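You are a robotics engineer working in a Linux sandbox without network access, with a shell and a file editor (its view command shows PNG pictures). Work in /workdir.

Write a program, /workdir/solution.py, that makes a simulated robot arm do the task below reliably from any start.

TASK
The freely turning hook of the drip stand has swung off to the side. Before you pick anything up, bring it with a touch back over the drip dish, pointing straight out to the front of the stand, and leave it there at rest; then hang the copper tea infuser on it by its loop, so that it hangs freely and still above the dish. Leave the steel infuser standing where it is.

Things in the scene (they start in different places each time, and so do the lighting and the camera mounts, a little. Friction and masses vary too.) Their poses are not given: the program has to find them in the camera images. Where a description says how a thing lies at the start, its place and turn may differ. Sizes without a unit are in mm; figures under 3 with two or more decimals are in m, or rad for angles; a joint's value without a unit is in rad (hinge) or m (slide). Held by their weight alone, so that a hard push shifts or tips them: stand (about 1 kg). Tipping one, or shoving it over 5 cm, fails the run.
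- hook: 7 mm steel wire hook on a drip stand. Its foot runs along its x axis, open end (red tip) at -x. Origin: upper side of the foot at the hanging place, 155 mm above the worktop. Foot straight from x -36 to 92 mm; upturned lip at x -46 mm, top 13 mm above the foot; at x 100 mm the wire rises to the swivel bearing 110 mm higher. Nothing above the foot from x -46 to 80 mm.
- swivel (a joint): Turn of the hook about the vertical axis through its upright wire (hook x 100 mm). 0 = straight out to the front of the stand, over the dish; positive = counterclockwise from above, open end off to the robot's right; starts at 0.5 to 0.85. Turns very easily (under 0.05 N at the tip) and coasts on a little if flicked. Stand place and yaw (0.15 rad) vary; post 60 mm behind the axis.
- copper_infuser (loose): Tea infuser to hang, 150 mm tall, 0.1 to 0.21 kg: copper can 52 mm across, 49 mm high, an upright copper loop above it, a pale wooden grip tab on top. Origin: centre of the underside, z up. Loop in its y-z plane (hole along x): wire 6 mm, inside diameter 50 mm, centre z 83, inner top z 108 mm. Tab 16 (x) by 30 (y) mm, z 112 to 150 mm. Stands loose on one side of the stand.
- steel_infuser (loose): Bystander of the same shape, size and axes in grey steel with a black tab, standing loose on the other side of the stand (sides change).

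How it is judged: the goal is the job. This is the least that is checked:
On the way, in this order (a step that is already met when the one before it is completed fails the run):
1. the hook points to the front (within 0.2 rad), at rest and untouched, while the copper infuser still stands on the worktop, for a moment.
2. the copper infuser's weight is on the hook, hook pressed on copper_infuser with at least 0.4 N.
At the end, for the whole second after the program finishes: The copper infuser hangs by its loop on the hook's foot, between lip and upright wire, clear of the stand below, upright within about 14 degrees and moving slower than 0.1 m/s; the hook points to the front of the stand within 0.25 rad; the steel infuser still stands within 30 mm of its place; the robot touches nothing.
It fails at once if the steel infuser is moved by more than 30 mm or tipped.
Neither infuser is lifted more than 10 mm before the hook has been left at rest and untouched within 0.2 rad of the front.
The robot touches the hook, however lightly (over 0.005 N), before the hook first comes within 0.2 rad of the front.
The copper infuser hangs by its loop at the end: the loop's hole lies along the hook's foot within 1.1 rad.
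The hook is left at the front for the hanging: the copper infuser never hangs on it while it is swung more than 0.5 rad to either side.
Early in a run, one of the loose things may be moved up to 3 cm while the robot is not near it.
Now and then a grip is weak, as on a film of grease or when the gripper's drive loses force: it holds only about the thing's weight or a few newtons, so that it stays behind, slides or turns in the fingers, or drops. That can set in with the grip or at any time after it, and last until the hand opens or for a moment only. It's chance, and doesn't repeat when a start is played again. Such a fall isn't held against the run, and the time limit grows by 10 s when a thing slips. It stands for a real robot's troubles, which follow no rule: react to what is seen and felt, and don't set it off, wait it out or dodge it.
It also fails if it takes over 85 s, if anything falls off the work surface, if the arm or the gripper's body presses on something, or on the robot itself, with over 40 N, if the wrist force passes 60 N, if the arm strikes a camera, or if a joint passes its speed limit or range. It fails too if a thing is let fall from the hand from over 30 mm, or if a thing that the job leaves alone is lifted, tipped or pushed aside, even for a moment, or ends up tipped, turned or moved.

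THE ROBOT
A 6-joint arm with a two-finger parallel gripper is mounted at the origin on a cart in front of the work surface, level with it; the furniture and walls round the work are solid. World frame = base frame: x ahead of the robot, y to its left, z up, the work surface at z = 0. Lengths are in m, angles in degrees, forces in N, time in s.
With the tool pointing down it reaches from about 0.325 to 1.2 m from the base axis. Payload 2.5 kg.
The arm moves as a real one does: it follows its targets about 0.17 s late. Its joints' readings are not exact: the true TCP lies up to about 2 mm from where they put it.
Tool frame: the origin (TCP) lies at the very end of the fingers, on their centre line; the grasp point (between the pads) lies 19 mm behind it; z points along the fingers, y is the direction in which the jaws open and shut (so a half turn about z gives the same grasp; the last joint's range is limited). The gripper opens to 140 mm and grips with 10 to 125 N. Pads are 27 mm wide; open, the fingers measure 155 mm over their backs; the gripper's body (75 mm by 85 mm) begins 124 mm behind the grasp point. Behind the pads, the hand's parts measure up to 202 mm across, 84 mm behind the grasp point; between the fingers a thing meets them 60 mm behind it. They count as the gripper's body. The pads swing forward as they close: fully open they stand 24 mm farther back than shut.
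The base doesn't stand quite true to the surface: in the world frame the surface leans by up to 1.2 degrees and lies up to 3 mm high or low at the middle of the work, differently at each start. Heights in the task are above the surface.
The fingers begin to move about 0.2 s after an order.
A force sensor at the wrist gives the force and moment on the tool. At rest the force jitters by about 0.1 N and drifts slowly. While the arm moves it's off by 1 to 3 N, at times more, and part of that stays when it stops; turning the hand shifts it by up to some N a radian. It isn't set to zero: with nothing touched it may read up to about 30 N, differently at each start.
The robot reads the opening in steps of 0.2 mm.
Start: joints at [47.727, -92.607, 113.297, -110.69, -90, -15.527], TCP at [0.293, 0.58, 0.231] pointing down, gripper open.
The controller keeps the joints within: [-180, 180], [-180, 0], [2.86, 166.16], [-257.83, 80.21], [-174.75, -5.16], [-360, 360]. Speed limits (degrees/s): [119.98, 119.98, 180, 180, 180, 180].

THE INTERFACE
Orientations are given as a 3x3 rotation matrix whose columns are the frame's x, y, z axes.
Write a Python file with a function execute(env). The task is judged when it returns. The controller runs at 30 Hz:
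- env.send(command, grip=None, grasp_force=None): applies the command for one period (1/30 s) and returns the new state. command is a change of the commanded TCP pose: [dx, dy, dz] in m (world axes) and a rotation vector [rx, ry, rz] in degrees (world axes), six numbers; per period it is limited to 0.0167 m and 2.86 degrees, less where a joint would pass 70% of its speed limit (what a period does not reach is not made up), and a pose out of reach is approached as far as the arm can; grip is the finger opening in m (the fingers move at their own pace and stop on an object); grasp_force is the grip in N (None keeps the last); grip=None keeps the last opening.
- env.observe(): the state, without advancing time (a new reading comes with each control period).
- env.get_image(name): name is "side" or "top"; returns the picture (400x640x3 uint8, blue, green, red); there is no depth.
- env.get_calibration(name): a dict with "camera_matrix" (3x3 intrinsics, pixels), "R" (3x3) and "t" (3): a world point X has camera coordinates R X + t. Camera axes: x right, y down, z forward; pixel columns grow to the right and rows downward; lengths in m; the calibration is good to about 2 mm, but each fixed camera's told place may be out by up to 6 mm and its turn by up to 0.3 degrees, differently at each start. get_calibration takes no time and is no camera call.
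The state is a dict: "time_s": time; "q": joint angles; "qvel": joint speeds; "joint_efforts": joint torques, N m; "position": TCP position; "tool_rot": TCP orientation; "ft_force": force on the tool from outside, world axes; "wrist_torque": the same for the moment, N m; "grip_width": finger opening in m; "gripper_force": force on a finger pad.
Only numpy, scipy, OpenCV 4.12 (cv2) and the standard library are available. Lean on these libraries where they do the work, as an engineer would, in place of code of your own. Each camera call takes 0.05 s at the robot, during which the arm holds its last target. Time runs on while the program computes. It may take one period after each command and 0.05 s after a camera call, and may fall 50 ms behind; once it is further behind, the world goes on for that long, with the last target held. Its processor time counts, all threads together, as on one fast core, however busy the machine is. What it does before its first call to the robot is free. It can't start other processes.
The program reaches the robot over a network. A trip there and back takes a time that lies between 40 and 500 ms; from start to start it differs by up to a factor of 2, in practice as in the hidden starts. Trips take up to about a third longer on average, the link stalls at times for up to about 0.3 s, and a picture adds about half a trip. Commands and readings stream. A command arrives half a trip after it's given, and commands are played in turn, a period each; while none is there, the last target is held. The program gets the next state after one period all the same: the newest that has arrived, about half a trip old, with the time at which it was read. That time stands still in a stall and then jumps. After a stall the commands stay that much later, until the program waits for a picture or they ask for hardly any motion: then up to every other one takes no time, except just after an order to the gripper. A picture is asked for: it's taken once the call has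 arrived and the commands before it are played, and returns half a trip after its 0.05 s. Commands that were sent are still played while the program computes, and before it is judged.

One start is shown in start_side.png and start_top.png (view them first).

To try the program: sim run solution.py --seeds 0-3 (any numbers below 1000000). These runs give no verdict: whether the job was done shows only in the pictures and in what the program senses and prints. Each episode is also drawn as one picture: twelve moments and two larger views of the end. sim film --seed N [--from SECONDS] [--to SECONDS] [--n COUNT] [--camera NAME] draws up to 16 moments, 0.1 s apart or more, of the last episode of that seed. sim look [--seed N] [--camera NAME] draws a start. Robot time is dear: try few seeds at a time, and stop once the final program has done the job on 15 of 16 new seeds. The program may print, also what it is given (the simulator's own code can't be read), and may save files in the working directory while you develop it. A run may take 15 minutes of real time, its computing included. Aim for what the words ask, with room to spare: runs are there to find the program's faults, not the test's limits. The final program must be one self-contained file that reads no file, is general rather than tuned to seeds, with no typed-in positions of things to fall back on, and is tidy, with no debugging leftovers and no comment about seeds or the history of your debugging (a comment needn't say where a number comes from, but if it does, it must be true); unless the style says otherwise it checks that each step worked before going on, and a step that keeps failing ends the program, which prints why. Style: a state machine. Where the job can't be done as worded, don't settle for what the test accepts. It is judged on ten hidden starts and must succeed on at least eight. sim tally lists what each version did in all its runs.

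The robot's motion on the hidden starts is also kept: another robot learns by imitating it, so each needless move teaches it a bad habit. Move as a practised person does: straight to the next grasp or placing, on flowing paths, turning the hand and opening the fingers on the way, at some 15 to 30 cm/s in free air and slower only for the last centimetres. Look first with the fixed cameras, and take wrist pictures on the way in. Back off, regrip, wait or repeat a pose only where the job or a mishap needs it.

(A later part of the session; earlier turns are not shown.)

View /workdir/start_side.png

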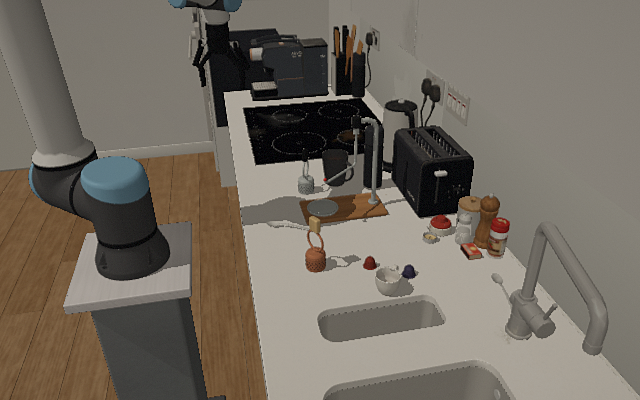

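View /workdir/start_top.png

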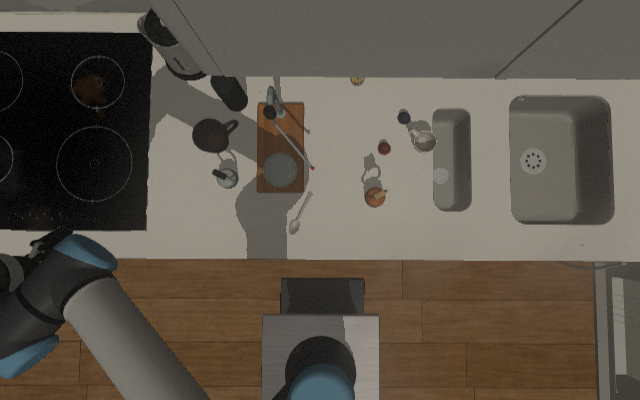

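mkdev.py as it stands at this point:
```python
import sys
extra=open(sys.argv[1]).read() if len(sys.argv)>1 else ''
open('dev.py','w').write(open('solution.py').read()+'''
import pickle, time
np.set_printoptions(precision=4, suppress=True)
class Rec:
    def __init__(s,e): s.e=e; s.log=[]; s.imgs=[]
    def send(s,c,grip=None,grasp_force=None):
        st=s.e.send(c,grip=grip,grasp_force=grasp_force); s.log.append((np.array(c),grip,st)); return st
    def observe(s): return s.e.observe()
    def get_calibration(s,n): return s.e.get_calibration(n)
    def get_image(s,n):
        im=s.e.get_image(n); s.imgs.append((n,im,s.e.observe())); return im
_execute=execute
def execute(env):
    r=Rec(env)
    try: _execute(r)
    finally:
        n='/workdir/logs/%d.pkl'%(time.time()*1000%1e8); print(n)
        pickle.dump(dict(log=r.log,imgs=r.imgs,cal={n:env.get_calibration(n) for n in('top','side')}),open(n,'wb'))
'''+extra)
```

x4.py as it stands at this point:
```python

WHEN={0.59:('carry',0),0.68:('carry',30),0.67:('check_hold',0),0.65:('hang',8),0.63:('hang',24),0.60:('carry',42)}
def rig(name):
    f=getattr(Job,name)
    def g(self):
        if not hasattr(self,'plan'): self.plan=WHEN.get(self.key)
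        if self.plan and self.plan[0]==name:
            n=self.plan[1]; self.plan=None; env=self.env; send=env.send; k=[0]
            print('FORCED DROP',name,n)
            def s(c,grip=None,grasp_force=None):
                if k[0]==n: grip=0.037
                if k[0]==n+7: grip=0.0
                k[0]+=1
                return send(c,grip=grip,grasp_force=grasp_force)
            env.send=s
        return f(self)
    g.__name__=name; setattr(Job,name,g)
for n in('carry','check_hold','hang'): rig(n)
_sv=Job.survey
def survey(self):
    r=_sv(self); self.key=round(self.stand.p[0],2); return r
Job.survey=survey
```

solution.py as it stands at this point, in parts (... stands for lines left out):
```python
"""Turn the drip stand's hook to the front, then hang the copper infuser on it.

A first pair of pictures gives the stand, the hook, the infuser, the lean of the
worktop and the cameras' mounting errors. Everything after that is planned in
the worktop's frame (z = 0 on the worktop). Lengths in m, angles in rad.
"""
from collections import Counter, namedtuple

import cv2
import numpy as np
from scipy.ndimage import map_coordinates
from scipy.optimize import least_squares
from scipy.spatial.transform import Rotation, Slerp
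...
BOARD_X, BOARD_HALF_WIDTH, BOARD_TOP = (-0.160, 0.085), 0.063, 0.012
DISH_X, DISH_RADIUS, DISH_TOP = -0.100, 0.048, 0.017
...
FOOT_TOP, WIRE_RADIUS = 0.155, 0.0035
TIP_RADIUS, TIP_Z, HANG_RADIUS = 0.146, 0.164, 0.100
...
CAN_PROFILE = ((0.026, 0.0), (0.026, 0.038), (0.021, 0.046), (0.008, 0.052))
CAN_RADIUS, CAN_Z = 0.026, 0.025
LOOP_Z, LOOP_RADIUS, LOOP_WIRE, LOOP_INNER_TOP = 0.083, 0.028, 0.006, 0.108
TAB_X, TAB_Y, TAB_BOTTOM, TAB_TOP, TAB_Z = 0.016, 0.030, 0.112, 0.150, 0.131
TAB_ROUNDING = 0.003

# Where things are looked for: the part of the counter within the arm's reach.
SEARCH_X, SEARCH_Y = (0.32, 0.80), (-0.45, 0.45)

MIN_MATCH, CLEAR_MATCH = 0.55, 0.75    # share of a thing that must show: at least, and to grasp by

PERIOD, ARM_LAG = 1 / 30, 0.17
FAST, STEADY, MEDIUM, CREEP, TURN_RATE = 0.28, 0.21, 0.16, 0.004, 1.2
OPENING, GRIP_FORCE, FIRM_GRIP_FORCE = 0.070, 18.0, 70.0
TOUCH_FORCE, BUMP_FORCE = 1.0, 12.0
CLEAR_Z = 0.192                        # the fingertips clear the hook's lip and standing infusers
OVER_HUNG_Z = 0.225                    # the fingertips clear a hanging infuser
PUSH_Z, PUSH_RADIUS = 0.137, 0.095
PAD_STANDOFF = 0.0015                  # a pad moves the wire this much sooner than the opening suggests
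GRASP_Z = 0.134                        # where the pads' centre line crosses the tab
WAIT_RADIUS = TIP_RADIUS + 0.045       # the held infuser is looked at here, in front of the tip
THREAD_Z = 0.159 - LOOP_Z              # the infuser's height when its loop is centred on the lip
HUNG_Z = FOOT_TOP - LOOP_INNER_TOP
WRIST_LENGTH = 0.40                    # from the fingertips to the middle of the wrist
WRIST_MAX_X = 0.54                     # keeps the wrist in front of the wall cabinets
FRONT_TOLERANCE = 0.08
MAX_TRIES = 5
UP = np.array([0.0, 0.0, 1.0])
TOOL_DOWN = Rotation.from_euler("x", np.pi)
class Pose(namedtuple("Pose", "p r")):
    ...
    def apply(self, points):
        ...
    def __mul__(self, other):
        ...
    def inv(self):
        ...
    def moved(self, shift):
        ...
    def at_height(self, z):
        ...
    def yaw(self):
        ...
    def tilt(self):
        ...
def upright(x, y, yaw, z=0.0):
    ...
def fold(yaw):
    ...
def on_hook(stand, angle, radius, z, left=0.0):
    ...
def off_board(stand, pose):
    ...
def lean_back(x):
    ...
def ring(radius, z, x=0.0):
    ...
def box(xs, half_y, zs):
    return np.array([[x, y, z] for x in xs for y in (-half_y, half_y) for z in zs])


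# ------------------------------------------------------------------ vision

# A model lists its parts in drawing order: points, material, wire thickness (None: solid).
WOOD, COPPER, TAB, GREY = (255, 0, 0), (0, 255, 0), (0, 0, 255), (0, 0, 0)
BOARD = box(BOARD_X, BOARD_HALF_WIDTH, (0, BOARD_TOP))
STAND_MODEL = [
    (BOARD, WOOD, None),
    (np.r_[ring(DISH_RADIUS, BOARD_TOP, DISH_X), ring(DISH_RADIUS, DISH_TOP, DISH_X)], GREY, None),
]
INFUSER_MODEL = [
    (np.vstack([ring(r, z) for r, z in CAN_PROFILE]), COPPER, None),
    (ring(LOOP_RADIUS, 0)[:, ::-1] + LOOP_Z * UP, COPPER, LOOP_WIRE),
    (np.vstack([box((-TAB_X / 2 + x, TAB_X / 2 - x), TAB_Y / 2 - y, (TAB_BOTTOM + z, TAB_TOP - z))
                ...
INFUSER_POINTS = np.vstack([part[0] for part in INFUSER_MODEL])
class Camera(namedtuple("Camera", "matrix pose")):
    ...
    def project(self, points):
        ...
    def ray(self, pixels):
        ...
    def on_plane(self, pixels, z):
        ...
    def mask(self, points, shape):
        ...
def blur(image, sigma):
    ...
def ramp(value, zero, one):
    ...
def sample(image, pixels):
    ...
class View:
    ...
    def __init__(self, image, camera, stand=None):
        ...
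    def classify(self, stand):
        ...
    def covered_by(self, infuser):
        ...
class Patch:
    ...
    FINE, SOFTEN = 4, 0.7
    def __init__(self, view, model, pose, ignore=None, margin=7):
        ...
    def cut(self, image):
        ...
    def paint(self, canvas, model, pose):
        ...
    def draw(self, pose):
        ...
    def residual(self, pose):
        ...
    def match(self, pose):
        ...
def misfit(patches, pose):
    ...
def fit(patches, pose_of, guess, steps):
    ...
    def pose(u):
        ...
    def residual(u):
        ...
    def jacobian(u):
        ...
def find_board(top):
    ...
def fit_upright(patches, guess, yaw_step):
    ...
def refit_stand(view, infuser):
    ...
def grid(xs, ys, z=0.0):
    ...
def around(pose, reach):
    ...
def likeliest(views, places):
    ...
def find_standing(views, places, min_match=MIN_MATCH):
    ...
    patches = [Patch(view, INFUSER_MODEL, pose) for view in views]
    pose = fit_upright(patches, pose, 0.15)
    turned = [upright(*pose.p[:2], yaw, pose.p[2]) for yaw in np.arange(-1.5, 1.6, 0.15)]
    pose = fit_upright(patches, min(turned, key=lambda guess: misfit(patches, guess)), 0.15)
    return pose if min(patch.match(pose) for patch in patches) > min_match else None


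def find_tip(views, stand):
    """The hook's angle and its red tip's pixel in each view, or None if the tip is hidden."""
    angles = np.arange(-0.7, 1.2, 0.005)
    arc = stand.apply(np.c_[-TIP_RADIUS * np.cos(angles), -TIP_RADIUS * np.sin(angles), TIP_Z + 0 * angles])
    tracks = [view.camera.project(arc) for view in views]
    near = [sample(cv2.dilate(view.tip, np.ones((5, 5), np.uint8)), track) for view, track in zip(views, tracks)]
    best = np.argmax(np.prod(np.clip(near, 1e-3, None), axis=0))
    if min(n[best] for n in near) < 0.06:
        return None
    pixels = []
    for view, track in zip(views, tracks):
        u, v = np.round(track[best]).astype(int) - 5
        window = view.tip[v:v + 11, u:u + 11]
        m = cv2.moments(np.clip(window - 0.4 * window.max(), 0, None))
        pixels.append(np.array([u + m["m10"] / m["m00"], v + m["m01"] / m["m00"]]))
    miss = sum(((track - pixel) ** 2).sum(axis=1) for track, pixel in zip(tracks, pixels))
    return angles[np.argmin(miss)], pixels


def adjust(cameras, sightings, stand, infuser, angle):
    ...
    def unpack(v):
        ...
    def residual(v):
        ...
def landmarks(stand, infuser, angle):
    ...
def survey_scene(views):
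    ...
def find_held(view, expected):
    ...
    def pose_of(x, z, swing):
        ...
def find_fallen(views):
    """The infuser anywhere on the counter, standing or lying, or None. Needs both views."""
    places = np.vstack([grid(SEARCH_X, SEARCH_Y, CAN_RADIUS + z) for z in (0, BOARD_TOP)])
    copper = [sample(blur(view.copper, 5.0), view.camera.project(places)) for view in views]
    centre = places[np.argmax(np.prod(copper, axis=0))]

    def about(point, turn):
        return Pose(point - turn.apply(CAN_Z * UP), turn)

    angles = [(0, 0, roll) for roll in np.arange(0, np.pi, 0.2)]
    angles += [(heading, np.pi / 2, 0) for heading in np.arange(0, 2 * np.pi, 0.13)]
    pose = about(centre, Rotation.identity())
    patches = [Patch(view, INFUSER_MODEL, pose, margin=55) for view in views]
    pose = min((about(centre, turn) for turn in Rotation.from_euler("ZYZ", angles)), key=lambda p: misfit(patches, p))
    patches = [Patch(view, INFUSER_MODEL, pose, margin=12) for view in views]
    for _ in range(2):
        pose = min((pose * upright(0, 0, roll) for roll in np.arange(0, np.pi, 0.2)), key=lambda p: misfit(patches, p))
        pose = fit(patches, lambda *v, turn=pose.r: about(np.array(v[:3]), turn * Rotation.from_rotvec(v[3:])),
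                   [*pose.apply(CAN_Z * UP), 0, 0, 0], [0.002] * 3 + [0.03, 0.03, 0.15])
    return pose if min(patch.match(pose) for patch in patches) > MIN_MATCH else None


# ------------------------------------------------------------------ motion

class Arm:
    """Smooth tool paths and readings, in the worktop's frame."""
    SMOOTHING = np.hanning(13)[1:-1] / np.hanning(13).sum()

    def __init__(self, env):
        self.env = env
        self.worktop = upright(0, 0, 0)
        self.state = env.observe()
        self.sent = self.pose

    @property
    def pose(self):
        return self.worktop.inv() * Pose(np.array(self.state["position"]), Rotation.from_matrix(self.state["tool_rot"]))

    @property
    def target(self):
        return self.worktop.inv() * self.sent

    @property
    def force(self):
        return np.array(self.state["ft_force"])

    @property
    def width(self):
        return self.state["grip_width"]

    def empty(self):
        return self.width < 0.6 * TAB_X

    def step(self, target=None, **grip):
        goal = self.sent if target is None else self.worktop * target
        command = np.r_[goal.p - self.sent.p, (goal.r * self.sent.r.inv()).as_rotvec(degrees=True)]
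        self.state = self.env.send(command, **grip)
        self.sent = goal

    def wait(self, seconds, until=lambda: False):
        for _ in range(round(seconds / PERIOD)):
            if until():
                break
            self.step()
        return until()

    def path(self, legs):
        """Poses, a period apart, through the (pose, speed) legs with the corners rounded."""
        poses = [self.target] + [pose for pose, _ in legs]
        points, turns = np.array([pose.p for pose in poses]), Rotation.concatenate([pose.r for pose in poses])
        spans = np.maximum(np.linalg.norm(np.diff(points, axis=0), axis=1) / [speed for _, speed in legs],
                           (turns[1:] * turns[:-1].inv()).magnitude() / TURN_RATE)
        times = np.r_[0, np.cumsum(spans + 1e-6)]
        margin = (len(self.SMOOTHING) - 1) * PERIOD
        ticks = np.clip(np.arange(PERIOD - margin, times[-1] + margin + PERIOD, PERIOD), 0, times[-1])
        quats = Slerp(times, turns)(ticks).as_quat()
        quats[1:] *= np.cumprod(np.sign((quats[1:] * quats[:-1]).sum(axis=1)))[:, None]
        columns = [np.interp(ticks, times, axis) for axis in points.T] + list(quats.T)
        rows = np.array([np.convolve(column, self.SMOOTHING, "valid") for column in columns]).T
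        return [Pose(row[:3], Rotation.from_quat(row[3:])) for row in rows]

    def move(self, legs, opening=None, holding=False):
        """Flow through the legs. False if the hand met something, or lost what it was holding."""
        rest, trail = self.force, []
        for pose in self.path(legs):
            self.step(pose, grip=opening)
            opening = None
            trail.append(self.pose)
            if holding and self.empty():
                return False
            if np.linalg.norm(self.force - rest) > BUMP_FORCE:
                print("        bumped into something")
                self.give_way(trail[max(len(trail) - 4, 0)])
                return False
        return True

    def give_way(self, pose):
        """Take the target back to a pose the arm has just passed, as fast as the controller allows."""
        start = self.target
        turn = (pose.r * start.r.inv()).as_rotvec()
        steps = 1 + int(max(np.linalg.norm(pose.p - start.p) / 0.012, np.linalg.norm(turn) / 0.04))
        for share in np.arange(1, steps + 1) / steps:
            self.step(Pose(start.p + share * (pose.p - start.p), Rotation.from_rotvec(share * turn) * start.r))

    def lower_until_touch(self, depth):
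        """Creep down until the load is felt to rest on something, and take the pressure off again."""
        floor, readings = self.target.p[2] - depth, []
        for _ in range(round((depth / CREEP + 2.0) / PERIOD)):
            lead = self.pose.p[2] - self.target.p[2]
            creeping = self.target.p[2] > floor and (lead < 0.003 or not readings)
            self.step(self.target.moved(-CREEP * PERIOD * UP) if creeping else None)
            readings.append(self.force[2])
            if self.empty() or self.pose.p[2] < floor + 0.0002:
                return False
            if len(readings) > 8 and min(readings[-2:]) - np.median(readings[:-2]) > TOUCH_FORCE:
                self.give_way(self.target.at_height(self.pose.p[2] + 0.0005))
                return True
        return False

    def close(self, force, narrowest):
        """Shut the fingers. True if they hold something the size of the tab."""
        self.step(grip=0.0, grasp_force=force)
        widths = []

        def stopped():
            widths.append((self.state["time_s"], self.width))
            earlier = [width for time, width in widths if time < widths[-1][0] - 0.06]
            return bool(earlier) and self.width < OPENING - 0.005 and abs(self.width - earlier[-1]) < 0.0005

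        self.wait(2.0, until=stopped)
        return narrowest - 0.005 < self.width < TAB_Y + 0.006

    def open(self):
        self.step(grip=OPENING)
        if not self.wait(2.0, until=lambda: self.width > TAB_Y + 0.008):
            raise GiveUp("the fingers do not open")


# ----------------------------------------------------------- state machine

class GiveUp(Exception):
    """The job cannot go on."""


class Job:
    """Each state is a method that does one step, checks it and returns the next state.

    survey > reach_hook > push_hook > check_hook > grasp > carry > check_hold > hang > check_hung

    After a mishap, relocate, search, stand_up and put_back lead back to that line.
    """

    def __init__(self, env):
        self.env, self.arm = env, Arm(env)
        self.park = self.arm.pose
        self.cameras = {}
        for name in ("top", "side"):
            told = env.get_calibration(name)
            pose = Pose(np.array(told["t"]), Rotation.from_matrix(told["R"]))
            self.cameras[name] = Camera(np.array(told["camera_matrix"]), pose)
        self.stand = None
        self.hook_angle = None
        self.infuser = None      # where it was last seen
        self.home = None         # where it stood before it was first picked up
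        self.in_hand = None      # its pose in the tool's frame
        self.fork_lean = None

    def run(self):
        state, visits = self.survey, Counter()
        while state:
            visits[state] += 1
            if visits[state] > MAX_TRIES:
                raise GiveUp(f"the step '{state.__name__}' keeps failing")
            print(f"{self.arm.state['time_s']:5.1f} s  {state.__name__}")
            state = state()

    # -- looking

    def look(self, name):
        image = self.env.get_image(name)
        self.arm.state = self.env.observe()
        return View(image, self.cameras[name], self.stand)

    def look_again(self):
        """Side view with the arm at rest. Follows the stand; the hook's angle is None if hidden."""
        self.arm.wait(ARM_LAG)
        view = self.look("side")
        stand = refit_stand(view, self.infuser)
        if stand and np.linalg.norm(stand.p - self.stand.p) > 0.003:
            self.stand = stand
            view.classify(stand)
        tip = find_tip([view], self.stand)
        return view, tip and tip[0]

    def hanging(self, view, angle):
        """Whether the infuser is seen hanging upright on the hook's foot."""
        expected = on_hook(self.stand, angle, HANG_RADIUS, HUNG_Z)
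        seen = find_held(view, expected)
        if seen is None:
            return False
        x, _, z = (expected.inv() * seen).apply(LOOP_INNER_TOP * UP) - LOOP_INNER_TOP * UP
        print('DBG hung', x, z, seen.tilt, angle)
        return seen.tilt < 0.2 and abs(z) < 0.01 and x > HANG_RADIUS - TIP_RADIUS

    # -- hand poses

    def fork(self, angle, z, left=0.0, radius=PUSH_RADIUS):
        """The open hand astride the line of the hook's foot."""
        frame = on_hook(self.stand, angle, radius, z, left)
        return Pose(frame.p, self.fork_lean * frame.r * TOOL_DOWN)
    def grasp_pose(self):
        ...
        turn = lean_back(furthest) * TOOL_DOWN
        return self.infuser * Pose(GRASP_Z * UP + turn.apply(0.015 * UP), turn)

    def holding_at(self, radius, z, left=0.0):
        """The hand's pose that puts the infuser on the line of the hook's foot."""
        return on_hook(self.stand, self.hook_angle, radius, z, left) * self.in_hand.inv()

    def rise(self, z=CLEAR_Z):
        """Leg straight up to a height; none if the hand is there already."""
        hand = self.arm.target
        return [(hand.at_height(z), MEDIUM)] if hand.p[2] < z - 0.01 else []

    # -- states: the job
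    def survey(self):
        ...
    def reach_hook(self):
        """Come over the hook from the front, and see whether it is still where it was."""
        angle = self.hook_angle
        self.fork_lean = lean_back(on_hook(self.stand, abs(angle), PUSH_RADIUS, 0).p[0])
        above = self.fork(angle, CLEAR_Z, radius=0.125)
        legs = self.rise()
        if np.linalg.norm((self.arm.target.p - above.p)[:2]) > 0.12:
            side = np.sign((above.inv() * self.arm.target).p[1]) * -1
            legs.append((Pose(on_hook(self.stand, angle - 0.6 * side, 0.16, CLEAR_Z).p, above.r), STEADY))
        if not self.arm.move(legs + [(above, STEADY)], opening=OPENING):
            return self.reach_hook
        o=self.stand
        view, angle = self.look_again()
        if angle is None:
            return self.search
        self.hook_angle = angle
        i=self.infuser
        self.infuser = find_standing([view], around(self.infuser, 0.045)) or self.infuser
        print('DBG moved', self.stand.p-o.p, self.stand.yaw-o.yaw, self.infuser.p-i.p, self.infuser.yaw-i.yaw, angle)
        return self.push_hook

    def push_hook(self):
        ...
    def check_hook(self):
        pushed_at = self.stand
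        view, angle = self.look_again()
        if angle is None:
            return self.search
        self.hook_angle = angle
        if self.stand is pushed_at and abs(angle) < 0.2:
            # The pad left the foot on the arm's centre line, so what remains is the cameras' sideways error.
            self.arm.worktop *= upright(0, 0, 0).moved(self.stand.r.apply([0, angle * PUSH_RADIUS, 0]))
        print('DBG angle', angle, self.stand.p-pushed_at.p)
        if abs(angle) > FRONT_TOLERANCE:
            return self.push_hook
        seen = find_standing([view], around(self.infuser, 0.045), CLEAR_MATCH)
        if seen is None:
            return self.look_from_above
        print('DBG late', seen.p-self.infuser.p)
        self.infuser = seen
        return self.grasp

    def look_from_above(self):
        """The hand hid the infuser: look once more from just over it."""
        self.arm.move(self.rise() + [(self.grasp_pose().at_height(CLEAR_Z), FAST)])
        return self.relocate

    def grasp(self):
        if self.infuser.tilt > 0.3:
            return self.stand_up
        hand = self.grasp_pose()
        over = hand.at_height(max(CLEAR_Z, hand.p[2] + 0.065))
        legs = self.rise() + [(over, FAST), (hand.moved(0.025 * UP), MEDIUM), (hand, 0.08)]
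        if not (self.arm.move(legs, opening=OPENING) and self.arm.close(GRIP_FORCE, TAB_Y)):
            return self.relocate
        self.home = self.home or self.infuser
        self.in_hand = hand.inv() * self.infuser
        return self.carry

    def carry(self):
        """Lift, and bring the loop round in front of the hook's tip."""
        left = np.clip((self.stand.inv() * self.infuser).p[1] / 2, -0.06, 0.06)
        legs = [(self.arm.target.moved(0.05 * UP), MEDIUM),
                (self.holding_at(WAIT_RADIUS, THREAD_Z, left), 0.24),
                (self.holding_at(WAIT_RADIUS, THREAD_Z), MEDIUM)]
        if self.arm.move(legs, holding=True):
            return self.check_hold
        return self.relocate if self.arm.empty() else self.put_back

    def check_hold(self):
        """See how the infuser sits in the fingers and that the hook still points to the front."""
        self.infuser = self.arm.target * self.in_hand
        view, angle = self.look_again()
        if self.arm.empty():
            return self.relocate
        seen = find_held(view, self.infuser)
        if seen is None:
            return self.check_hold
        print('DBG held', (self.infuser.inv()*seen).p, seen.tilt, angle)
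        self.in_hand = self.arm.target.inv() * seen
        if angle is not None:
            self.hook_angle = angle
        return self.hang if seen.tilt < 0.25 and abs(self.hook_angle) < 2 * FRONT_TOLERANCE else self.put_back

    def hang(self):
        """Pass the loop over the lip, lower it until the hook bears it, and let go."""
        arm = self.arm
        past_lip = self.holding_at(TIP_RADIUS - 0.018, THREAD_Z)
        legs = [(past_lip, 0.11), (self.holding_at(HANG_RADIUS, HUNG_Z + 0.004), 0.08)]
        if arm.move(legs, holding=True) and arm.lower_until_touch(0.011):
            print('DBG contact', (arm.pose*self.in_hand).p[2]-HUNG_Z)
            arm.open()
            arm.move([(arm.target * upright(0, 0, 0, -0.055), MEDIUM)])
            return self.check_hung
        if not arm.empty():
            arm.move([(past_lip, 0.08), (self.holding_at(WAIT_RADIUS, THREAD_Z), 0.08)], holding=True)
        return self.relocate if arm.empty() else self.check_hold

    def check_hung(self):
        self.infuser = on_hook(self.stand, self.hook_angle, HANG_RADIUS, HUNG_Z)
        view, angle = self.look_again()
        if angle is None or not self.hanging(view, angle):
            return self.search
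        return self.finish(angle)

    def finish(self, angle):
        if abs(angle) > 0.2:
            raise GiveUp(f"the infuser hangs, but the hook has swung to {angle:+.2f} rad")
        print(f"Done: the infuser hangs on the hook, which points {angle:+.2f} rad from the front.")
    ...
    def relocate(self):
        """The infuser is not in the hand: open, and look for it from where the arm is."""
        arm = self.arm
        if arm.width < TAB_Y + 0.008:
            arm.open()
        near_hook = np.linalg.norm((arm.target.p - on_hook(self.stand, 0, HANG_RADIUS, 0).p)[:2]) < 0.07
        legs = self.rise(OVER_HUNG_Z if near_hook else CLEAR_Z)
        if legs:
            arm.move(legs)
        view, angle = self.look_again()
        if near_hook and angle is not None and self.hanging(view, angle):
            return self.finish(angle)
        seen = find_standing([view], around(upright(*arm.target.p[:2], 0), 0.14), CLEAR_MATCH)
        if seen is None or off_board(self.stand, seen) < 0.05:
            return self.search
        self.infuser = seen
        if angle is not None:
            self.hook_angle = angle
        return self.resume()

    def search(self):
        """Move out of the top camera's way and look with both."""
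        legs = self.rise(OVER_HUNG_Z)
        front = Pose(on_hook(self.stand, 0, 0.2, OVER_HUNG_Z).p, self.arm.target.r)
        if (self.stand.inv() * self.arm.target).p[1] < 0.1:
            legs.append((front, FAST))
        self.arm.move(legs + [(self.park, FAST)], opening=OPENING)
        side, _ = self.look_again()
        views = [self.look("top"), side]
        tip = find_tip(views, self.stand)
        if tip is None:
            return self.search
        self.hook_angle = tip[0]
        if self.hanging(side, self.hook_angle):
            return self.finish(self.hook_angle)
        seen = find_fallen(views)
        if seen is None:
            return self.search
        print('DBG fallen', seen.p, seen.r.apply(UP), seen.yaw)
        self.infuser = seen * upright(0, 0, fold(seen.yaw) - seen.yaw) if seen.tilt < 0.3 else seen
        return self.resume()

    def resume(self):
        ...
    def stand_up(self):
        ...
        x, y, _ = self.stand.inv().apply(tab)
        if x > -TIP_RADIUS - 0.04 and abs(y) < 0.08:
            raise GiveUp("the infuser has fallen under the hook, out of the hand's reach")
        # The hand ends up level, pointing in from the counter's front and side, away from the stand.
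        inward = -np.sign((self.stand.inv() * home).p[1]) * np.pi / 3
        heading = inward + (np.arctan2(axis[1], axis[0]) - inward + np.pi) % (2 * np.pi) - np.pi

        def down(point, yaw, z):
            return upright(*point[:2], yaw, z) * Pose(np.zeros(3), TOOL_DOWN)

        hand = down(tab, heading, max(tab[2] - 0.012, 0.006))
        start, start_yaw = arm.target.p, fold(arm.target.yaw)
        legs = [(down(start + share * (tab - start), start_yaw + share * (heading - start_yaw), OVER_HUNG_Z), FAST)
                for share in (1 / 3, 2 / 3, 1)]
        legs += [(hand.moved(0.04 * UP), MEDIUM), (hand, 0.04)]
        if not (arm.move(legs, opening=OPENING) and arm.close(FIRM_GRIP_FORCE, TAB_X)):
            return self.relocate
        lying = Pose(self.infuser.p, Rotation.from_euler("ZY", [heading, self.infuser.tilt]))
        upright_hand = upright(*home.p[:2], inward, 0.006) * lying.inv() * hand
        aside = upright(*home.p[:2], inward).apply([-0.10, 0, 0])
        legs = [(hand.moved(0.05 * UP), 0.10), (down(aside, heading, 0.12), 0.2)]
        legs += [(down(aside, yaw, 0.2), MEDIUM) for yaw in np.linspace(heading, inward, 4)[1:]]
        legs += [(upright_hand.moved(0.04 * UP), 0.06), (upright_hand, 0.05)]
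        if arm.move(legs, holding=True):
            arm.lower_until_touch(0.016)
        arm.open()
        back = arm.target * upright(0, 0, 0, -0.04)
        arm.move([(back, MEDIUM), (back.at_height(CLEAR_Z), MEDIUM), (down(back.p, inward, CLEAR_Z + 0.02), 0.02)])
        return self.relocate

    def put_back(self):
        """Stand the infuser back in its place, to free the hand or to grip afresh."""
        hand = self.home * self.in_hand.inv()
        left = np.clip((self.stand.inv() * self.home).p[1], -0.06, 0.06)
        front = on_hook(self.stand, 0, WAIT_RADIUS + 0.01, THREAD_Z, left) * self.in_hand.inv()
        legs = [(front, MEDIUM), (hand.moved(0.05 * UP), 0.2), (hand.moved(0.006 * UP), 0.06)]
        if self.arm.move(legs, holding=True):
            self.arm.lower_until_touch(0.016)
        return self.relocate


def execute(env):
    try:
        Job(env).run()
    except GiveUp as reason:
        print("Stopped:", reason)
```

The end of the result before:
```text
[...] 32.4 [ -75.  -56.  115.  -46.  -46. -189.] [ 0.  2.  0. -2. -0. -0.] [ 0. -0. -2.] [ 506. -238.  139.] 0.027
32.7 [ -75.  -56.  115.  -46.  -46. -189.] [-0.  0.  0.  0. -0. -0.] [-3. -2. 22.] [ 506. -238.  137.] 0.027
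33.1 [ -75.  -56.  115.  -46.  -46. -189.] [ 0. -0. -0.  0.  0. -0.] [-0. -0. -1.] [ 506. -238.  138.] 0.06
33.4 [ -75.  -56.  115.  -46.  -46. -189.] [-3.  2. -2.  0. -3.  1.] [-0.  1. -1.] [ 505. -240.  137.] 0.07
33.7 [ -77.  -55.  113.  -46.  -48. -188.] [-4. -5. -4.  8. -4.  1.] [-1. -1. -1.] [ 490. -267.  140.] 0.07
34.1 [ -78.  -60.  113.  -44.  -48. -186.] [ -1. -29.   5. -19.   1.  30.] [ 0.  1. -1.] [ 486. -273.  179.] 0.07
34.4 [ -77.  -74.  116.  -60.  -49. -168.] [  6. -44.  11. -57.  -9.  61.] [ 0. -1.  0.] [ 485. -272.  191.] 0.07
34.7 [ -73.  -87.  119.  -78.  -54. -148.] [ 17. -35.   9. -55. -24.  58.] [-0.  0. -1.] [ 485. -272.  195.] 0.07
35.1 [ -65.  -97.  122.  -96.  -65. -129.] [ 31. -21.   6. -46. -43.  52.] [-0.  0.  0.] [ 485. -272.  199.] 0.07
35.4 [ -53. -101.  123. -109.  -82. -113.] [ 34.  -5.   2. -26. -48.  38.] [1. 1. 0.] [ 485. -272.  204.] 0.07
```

```bash
cd /workdir; python3 - <<'E'
s=open('solution.py').read()
def rep(a,b):
    global s
    assert s.count(a)==1,a
    s=s.replace(a,b)
def between(a,b,new):
    global s
    i=s.index(a); j=s.index(b,i); s=s[:i]+new+s[j:]
rep("(-0.45, 0.45)","(-0.52, 0.52)")
rep("0.55, 0.75 ","0.55, 0.68 ")
rep("0.004, 1.2","0.004, 1.0")
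rep('''def find_tip(''','''def loop_shows(view, pose):
    """Whether the loop is seen where the pose puts it. The can alone looks alike standing and lying."""
    sides = LOOP[abs(LOOP[:, 2] - LOOP_Z) < 0.7 * LOOP_RADIUS]
    copper = cv2.dilate(np.float32(view.copper), np.ones((1, 3), np.uint8))
    return sample(copper, view.camera.project(pose.apply(sides))).mean() > 0.45


def find_tip(''')
rep("    (ring(LOOP_RADIUS, 0)[:, ::-1] + LOOP_Z * UP, COPPER","    (LOOP, COPPER")
rep("STAND_MODEL = [","LOOP = ring(LOOP_RADIUS, 0)[:, ::-1] + LOOP_Z * UP\nSTAND_MODEL = [")
rep('''    def step(self, target=None''','''    def weak(self):
        return self.state["gripper_force"] < 0.6 * GRIP_FORCE

    def refresh(self):
        """Read the newest state. At rest, make up for anything the controller cut off a command."""
        self.state = self.env.observe()
        missed = self.target.inv() * self.pose
        if np.abs(self.state["qvel"]).max() < 0.5 and (np.linalg.norm(missed.p) > 0.002 or missed.r.magnitude() > 0.01):
            self.sent = self.worktop * self.pose

    def step(self, target=None''')
between("    def move(self","    def give_way",'''    def move(self, legs, opening=None, stop=lambda: False):
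        """Flow through the legs. False if the hand met something or stop() cut the move short."""
        trail = deque([self.pose], maxlen=4)
        forces = deque([self.force], maxlen=18)
        for pose in self.path(legs):
            self.step(pose, grip=opening)
            opening = None
            if stop():
                return False
            if np.linalg.norm(self.force - forces[0]) > BUMP_FORCE:
                print("         bumped into something")
                self.give_way(trail[0])
                self.wait(0.5)
                return False
            trail.append(self.pose)
            forces.append(self.force)
        return True

''')
rep("import Counter, namedtuple","import Counter, deque, namedtuple")
between("    def lower_until_touch","    def close(",'''    def lower_until_touch(self, depth, free_force):
        """Creep down until the load is felt to rest on something, and take the pressure off again.

        free_force is a reading from before, with the load hanging free.
        """
        floor, readings = self.target.p[2] - depth, []
        for _ in range(round((depth / CREEP + 2.0) / PERIOD)):
            creeping = self.target.p[2] > floor and self.pose.p[2] - self.target.p[2] < 0.003
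            self.step(self.target.moved(-CREEP * PERIOD * UP) if creeping else None)
            readings.append(self.force[2])
            if self.empty() or self.pose.p[2] < floor + 0.0002:
                break
            rise = min(readings[-2:]) - np.median(readings[:-2]) if len(readings) > 8 else 0
            if rise > TOUCH_FORCE or readings[-1] - free_force[2] > BUMP_FORCE / 2:
                self.give_way(self.target.at_height(self.pose.p[2] + 0.0005))
                return True
        return False

''')
rep("        self.arm.state = self.env.observe()\n        return View","        self.arm.refresh()\n        return View")
between("    def hanging(","    # -- hand poses",'''    def standing(self, side, places):
        """The infuser clearly seen standing at one of the places, or None."""
        seen = find_standing([side], places, CLEAR_MATCH)
        return seen if seen and loop_shows(side, seen) else None

    def hanging(self, side, angle):
        """Whether the infuser is seen hanging upright on the hook's foot."""
        expected = on_hook(self.stand, angle, HANG_RADIUS, HUNG_Z)
        seen = find_held(side, expected)
        if seen is None or not loop_shows(side, seen):
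            return False
        x, _, z = (expected.inv() * seen).apply(LOOP_INNER_TOP * UP) - LOOP_INNER_TOP * UP
        print('DBG hung', x, z, seen.tilt, angle)
        return seen.tilt < 0.2 and abs(z) < 0.01 and x > HANG_RADIUS - TIP_RADIUS

''')
rep('''    def rise(self''','''    def held_place(self):
        """The held loop's distance in front of the swivel, and to the left of the hook's foot."""
        x, y, _ = (on_hook(self.stand, self.hook_angle, 0, 0).inv() * self.arm.target * self.in_hand).apply(LOOP_Z * UP)
        return -x, y

    def near_home(self):
        return np.linalg.norm(((self.arm.target * self.in_hand).p - self.home.p)[:2]) < 0.05

    def rise(self''')
between("        o=self.stand\n        view, angle","        return self.push_hook",'''        o=self.stand
        _, angle = self.look_again()
        if angle is None:
            return self.search
        self.hook_angle = angle
        print('DBG moved', self.stand.p-o.p, angle)
''')
rep("seen = find_standing([view], around(self.infuser, 0.045), CLEAR_MATCH)","seen = self.standing(view, around(self.infuser, 0.045))")
rep("seen = find_standing([view], around(upright(*arm.target.p[:2], 0), 0.14), CLEAR_MATCH)","seen = self.standing(view, around(upright(*arm.target.p[:2], 0), 0.14))")
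between("    def grasp(self)","    def check_hung",'''    def grasp(self):
        hand = self.grasp_pose()
        over = hand.at_height(max(CLEAR_Z, hand.p[2] + 0.065))
        legs = self.rise() + [(over, FAST), (hand.moved(0.025 * UP), MEDIUM), (hand, 0.08)]
        if not (self.arm.move(legs, opening=OPENING) and self.arm.close(GRIP_FORCE, TAB_Y)):
            return self.search
        self.home = self.home or self.infuser
        self.in_hand = hand.inv() * self.infuser
        return self.carry

    def carry(self):
        """Lift, and bring the loop round in front of the hook's tip.

        Stops if the grip goes weak, so that the infuser is not dragged over or thrown.
        """
        arm, was_weak = self.arm, self.arm.weak()
        left = np.clip(self.held_place()[1] / 2, -0.06, 0.06)
        legs = self.rise(arm.target.p[2] - (arm.target * self.in_hand).p[2] + 0.05)
        legs += [(self.holding_at(WAIT_RADIUS, THREAD_Z, left), 0.12 if was_weak else STEADY),
                 (self.holding_at(WAIT_RADIUS, THREAD_Z), 0.12 if was_weak else MEDIUM)]
        arm.move(legs, stop=arm.empty if was_weak else arm.weak)
        return self.check_hold

    def check_hold(self):
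        """See how the infuser sits in the fingers and that the hook still points to the front."""
        arm = self.arm
        self.infuser = arm.target * self.in_hand
        view, angle = self.look_again()
        if arm.empty():
            return self.relocate
        seen = find_held(view, self.infuser)
        if seen is None:
            return self.check_hold
        print('DBG held', (self.infuser.inv()*seen).p, seen.tilt, angle, arm.state['gripper_force'])
        self.in_hand = arm.target.inv() * seen
        if angle is not None:
            self.hook_angle = angle
        if seen.tilt > 0.25 or abs(self.hook_angle) > 2 * FRONT_TOLERANCE or (arm.weak() and self.near_home()):
            return self.put_back
        return self.hang if abs(self.held_place()[1]) < 0.012 else self.carry

    def hang(self):
        """Pass the loop over the lip, lower it until the hook bears it, and let go."""
        arm, free_force = self.arm, self.arm.force
        radius, legs = self.held_place()[0], []
        if radius > TIP_RADIUS - 0.005:
            level = self.holding_at(max(radius - 0.01, TIP_RADIUS + 0.02), THREAD_Z)
            legs = [(level, 0.11), (self.holding_at(TIP_RADIUS - 0.018, THREAD_Z), 0.11)]
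        legs.append((self.holding_at(HANG_RADIUS, HUNG_Z + 0.005), 0.08))
        if not (arm.move(legs, stop=arm.empty) and arm.lower_until_touch(0.012, free_force)):
            return self.check_hold
        print('DBG contact', (arm.pose*self.in_hand).p[2]-HUNG_Z)
        arm.open()
        arm.move([(arm.target * upright(0, 0, 0, -0.055), MEDIUM)])
        return self.check_hung

''')
between("    def search(self)","        side, _ = self",'''    def search(self):
        """Move out of the top camera's way and look with both."""
        if self.arm.width < TAB_Y + 0.008:
            self.arm.open()
        legs = self.rise(OVER_HUNG_Z)
        if (self.stand.inv() * self.arm.target).p[1] < 0.1:
            legs.append((Pose(on_hook(self.stand, 0, WAIT_RADIUS, OVER_HUNG_Z).p, self.arm.target.r), FAST))
        self.arm.move(legs + [(self.park, FAST)])
''')
between("        def down(point","def execute",'''        def down(point, yaw, z):
            lean = lean_back(point[0] if z > 0.1 else 0)
            return Pose(np.r_[point[:2], z], lean * Rotation.from_rotvec(yaw * UP) * TOOL_DOWN)

        hand = down(tab, heading, max(tab[2] - 0.012, 0.008))
        start, start_yaw = arm.target.p, fold(arm.target.yaw)
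        legs = [(down(start + share * (tab - start), start_yaw + share * (heading - start_yaw), OVER_HUNG_Z), FAST)
                for share in (1 / 3, 2 / 3, 1)]
        legs += [(down(tab, heading, 0.11), MEDIUM), (hand.moved(0.03 * UP), 0.12), (hand, 0.04)]
        if not (arm.move(legs, opening=OPENING) and arm.close(FIRM_GRIP_FORCE, TAB_X)):
            return self.search
        self.in_hand = hand.inv() * Pose(self.infuser.p, Rotation.from_euler("ZY", [heading, self.infuser.tilt]))
        place = upright(*home.p[:2], inward)
        level, aside = place * self.in_hand.inv(), place.apply([-0.10, 0, 0])
        legs = [(hand.moved(0.05 * UP), 0.10), (down(aside, heading, 0.12), STEADY)]
        legs += [(down(aside, yaw, 0.2), MEDIUM) for yaw in np.linspace(heading, inward, 4)[1:]]
        if arm.move(legs + [(level.moved(0.04 * UP), 0.06)], stop=arm.empty):
            self.set_down(level)
        elif arm.empty():
            return self.search
        else:
            raise GiveUp("the fallen infuser is caught on something")
        back = arm.target * upright(0, 0, 0, -0.04)
        arm.move([(back, MEDIUM), (back.at_height(CLEAR_Z), MEDIUM), (down(back.p, inward, CLEAR_Z + 0.02), MEDIUM)])
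        return self.relocate

    def put_back(self):
        """Stand the infuser back in its place, to free the hand or to grip afresh."""
        arm, hand = self.arm, self.home * self.in_hand.inv()
        if not self.near_home():
            left = self.held_place()[1]
            legs = [(self.holding_at(WAIT_RADIUS, THREAD_Z, left), 0.08)] if abs(left) < 0.06 else []
            arm.move(legs + [(hand.moved(0.05 * UP), MEDIUM)], stop=arm.empty)
        if arm.empty():
            return self.relocate
        if not self.near_home():
            return self.check_hold
        self.set_down(hand)
        return self.relocate

    def set_down(self, hand):
        """Lower the held infuser on to the worktop by feel, and let go."""
        arm, free_force = self.arm, self.arm.force
        if arm.move([(hand.moved(0.008 * UP), 0.06)], stop=arm.empty):
            arm.lower_until_touch(0.018, free_force)
        arm.open()


''')
open('solution.py','w').write(s)
x=open('x4.py').read().replace("0.59:('carry',0),","0.59:('carry',2),").replace("k[0]==n+7","k[0]==n+9").replace("0.67:('check_hold',0)","0.67:('carry',40)").replace("0.63:('hang',24)","0.63:('hang',20)")
open('x4.py','w').write(x)
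E
python3 mkdev.py x4.py; mv logs/* old/; sim run dev.py --seeds 20,21,22,26,27 | grep -v -e 'DBG [ml\[]' | cut -c1-150
```

```text
seed 20: ran (24.39 s, 0.26 s of it while the program computed)
  peaks (forces smoothed over 0.04 s; joint_speed as a share of its limit): {'wrist_N': 2.46, 'joint_speed': 0.32}
  printed:
      0.0 s  survey
      0.5 s  reach_hook
      5.0 s  push_hook
      8.1 s  check_hook
    DBG angle 0.055000000000000715 [0. 0. 0.]
      8.6 s  grasp
     11.9 s  carry
    FORCED DROP carry 2
     12.3 s  check_hold
     12.8 s  relocate
     14.3 s  grasp
     15.9 s  carry
     18.4 s  check_hold
    DBG held [0.0006 0.     0.0013] 0.0007988881932963212 0.055000000000000715 18.343625664711
     18.9 s  hang
    DBG contact 0.0024992266675596814
     22.5 s  check_hung
    DBG hung 0.00015899387702523603 0.0011537372541766816 0.007246038722991611 0.05000000000000071
    Done: the infuser hangs on the hook, which points +0.05 rad from the front.
    /workdir/logs/20070871.pkl
seed 21: ran (29.57 s, 0.28 s of it while the program computed)
  peaks (forces smoothed over 0.04 s; joint_speed as a share of its limit): {'wrist_N': 12.46, 'joint_speed': 0.3}
  printed:
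      0.0 s  survey
      0.4 s  reach_hook
      4.6 s  push_hook
      7.9 s  check_hook
    DBG angle 6.661338147750939e-16 [0. 0. 0.]
      8.3 s  grasp
     11.7 s  carry
    FORCED DROP carry 30
     11.9 s  check_hold
    DBG held [-0.0021  0.     -0.0025] 0.0031226648776919515 -0.009999999999999343 5.504834800958633
     12.3 s  put_back
     14.0 s  relocate
     15.2 s  grasp
     16.8 s  carry
     17.4 s  check_hold
     17.8 s  relocate
     19.2 s  grasp
     20.9 s  carry
     23.3 s  check_hold
    DBG held [-0.0019  0.      0.0018] 0.0020525319005720044 -0.004999999999999338 17.954859137535095
     23.7 s  hang
    DBG contact 0.0001815032807741257
     27.8 s  check_hung
    DBG hung 0.00039078426850088296 -8.568050126930848e-05 0.004112786721172406 -0.009999999999999343
    Done: the infuser hangs on the hook, which points -0.01 rad from the front.
    /workdir/logs/20121680.pkl
seed 22: ran (26.43 s, 0.29 s of it while the program computed)
  peaks (forces smoothed over 0.04 s; joint_speed as a share of its limit): {'wrist_N': 12.91, 'joint_speed': 0.27}
  printed:
      0.0 s  survey
      0.5 s  reach_hook
      5.2 s  push_hook
      8.4 s  check_hook
    DBG angle 0.045000000000000706 [0. 0. 0.]
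      8.8 s  grasp
     12.1 s  carry
    FORCED DROP carry 40
     12.3 s  check_hold
    DBG held [-0.0001 -0.     -0.0056] 0.012668744238167755 0.0400000000000007 3.0070535838603973
     12.7 s  put_back
     14.9 s  relocate
     16.1 s  grasp
     17.7 s  carry
     20.2 s  check_hold
    DBG held [0.0005 0.     0.0016] 0.004350389569167254 0.0350000000000007 19.16995520363571
     20.7 s  hang
    DBG contact 0.0012440352864913906
     24.6 s  check_hung
    DBG hung -0.0002595571049911276 0.002367498430606463 0.0017667929865095165 0.045000000000000706
    Done: the infuser hangs on the hook, which points +0.05 rad from the front.
    /workdir/logs/20106128.pkl
seed 26: ran (20.75 s, 0.22 s of it while the program computed)
  peaks (forces smoothed over 0.04 s; joint_speed as a share of its limit): {'wrist_N': 20.51, 'joint_speed': 0.29}
  printed:
      0.0 s  survey
      0.4 s  reach_hook
      4.7 s  push_hook
      8.1 s  check_hook
    DBG angle 0.020000000000000684 [0. 0. 0.]
      8.5 s  grasp
     10.9 s  carry
     12.7 s  check_hold
    DBG held [0.     0.     0.0017] 0.006230828835582858 0.020000000000000684 18.80846440741152
     13.1 s  hang
    FORCED DROP hang 20
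             bumped into something
     15.0 s  check_hold
    DBG held [-0.0429  0.     -0.0067] 0.16710186739770827 0.01500000000000068 17.821776866912842
     15.4 s  hang
    DBG contact 0.0030255615999152247
     18.9 s  check_hung
    DBG hung 0.0007113626062891236 0.000784532744648625 0.0019828565329124523 0.01500000000000068
    Done: the infuser hangs on the hook, which points +0.02 rad from the front.
    /workdir/logs/20080115.pkl
seed 27: ran (46.71 s, 0.5 s of it while the program computed)
  peaks (forces smoothed over 0.04 s; joint_speed as a share of its limit): {'wrist_N': 14.06, 'joint_speed': 0.69}
  printed:
      0.0 s  survey
      0.5 s  reach_hook
      5.1 s  push_hook
      8.5 s  check_hook
    DBG angle 6.661338147750939e-16 [0. 0. 0.]
      9.0 s  grasp
     12.0 s  carry
    FORCED DROP carry 42
     13.8 s  check_hold
     14.2 s  relocate
     15.2 s  search
    DBG fallen [0.3785 0.0391 0.028 ] [ 0.1114 -0.9869 -0.1171] -1.4803560652106629
     19.1 s  stand_up
     36.4 s  relocate
     36.8 s  grasp
     38.6 s  carry
     41.1 s  check_hold
    DBG held [ 0.0026 -0.      0.0045] 0.003802644223761499 0.005000000000000671 19.132266640663147
     41.6 s  hang
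    DBG contact 0.003957298318609637
     44.8 s  check_hung
    DBG hung 0.0009495242363265698 0.001078574401191204 0.005945081262413401 -0.009999999999999343
    Done: the infuser hangs on the hook, which points -0.01 rad from the front.
    /workdir/logs/20177908.pkl
seed 20 drawn, picture: /workdir/pics/film_57_20.png
seed 21 drawn, picture: /workdir/pics/film_57_21.png
seed 22 drawn, picture: /workdir/pics/film_57_22.png
seed 26 drawn, picture: /workdir/pics/film_57_26.png
seed 27 drawn, picture: /workdir/pics/film_57_27.png
5 run
```

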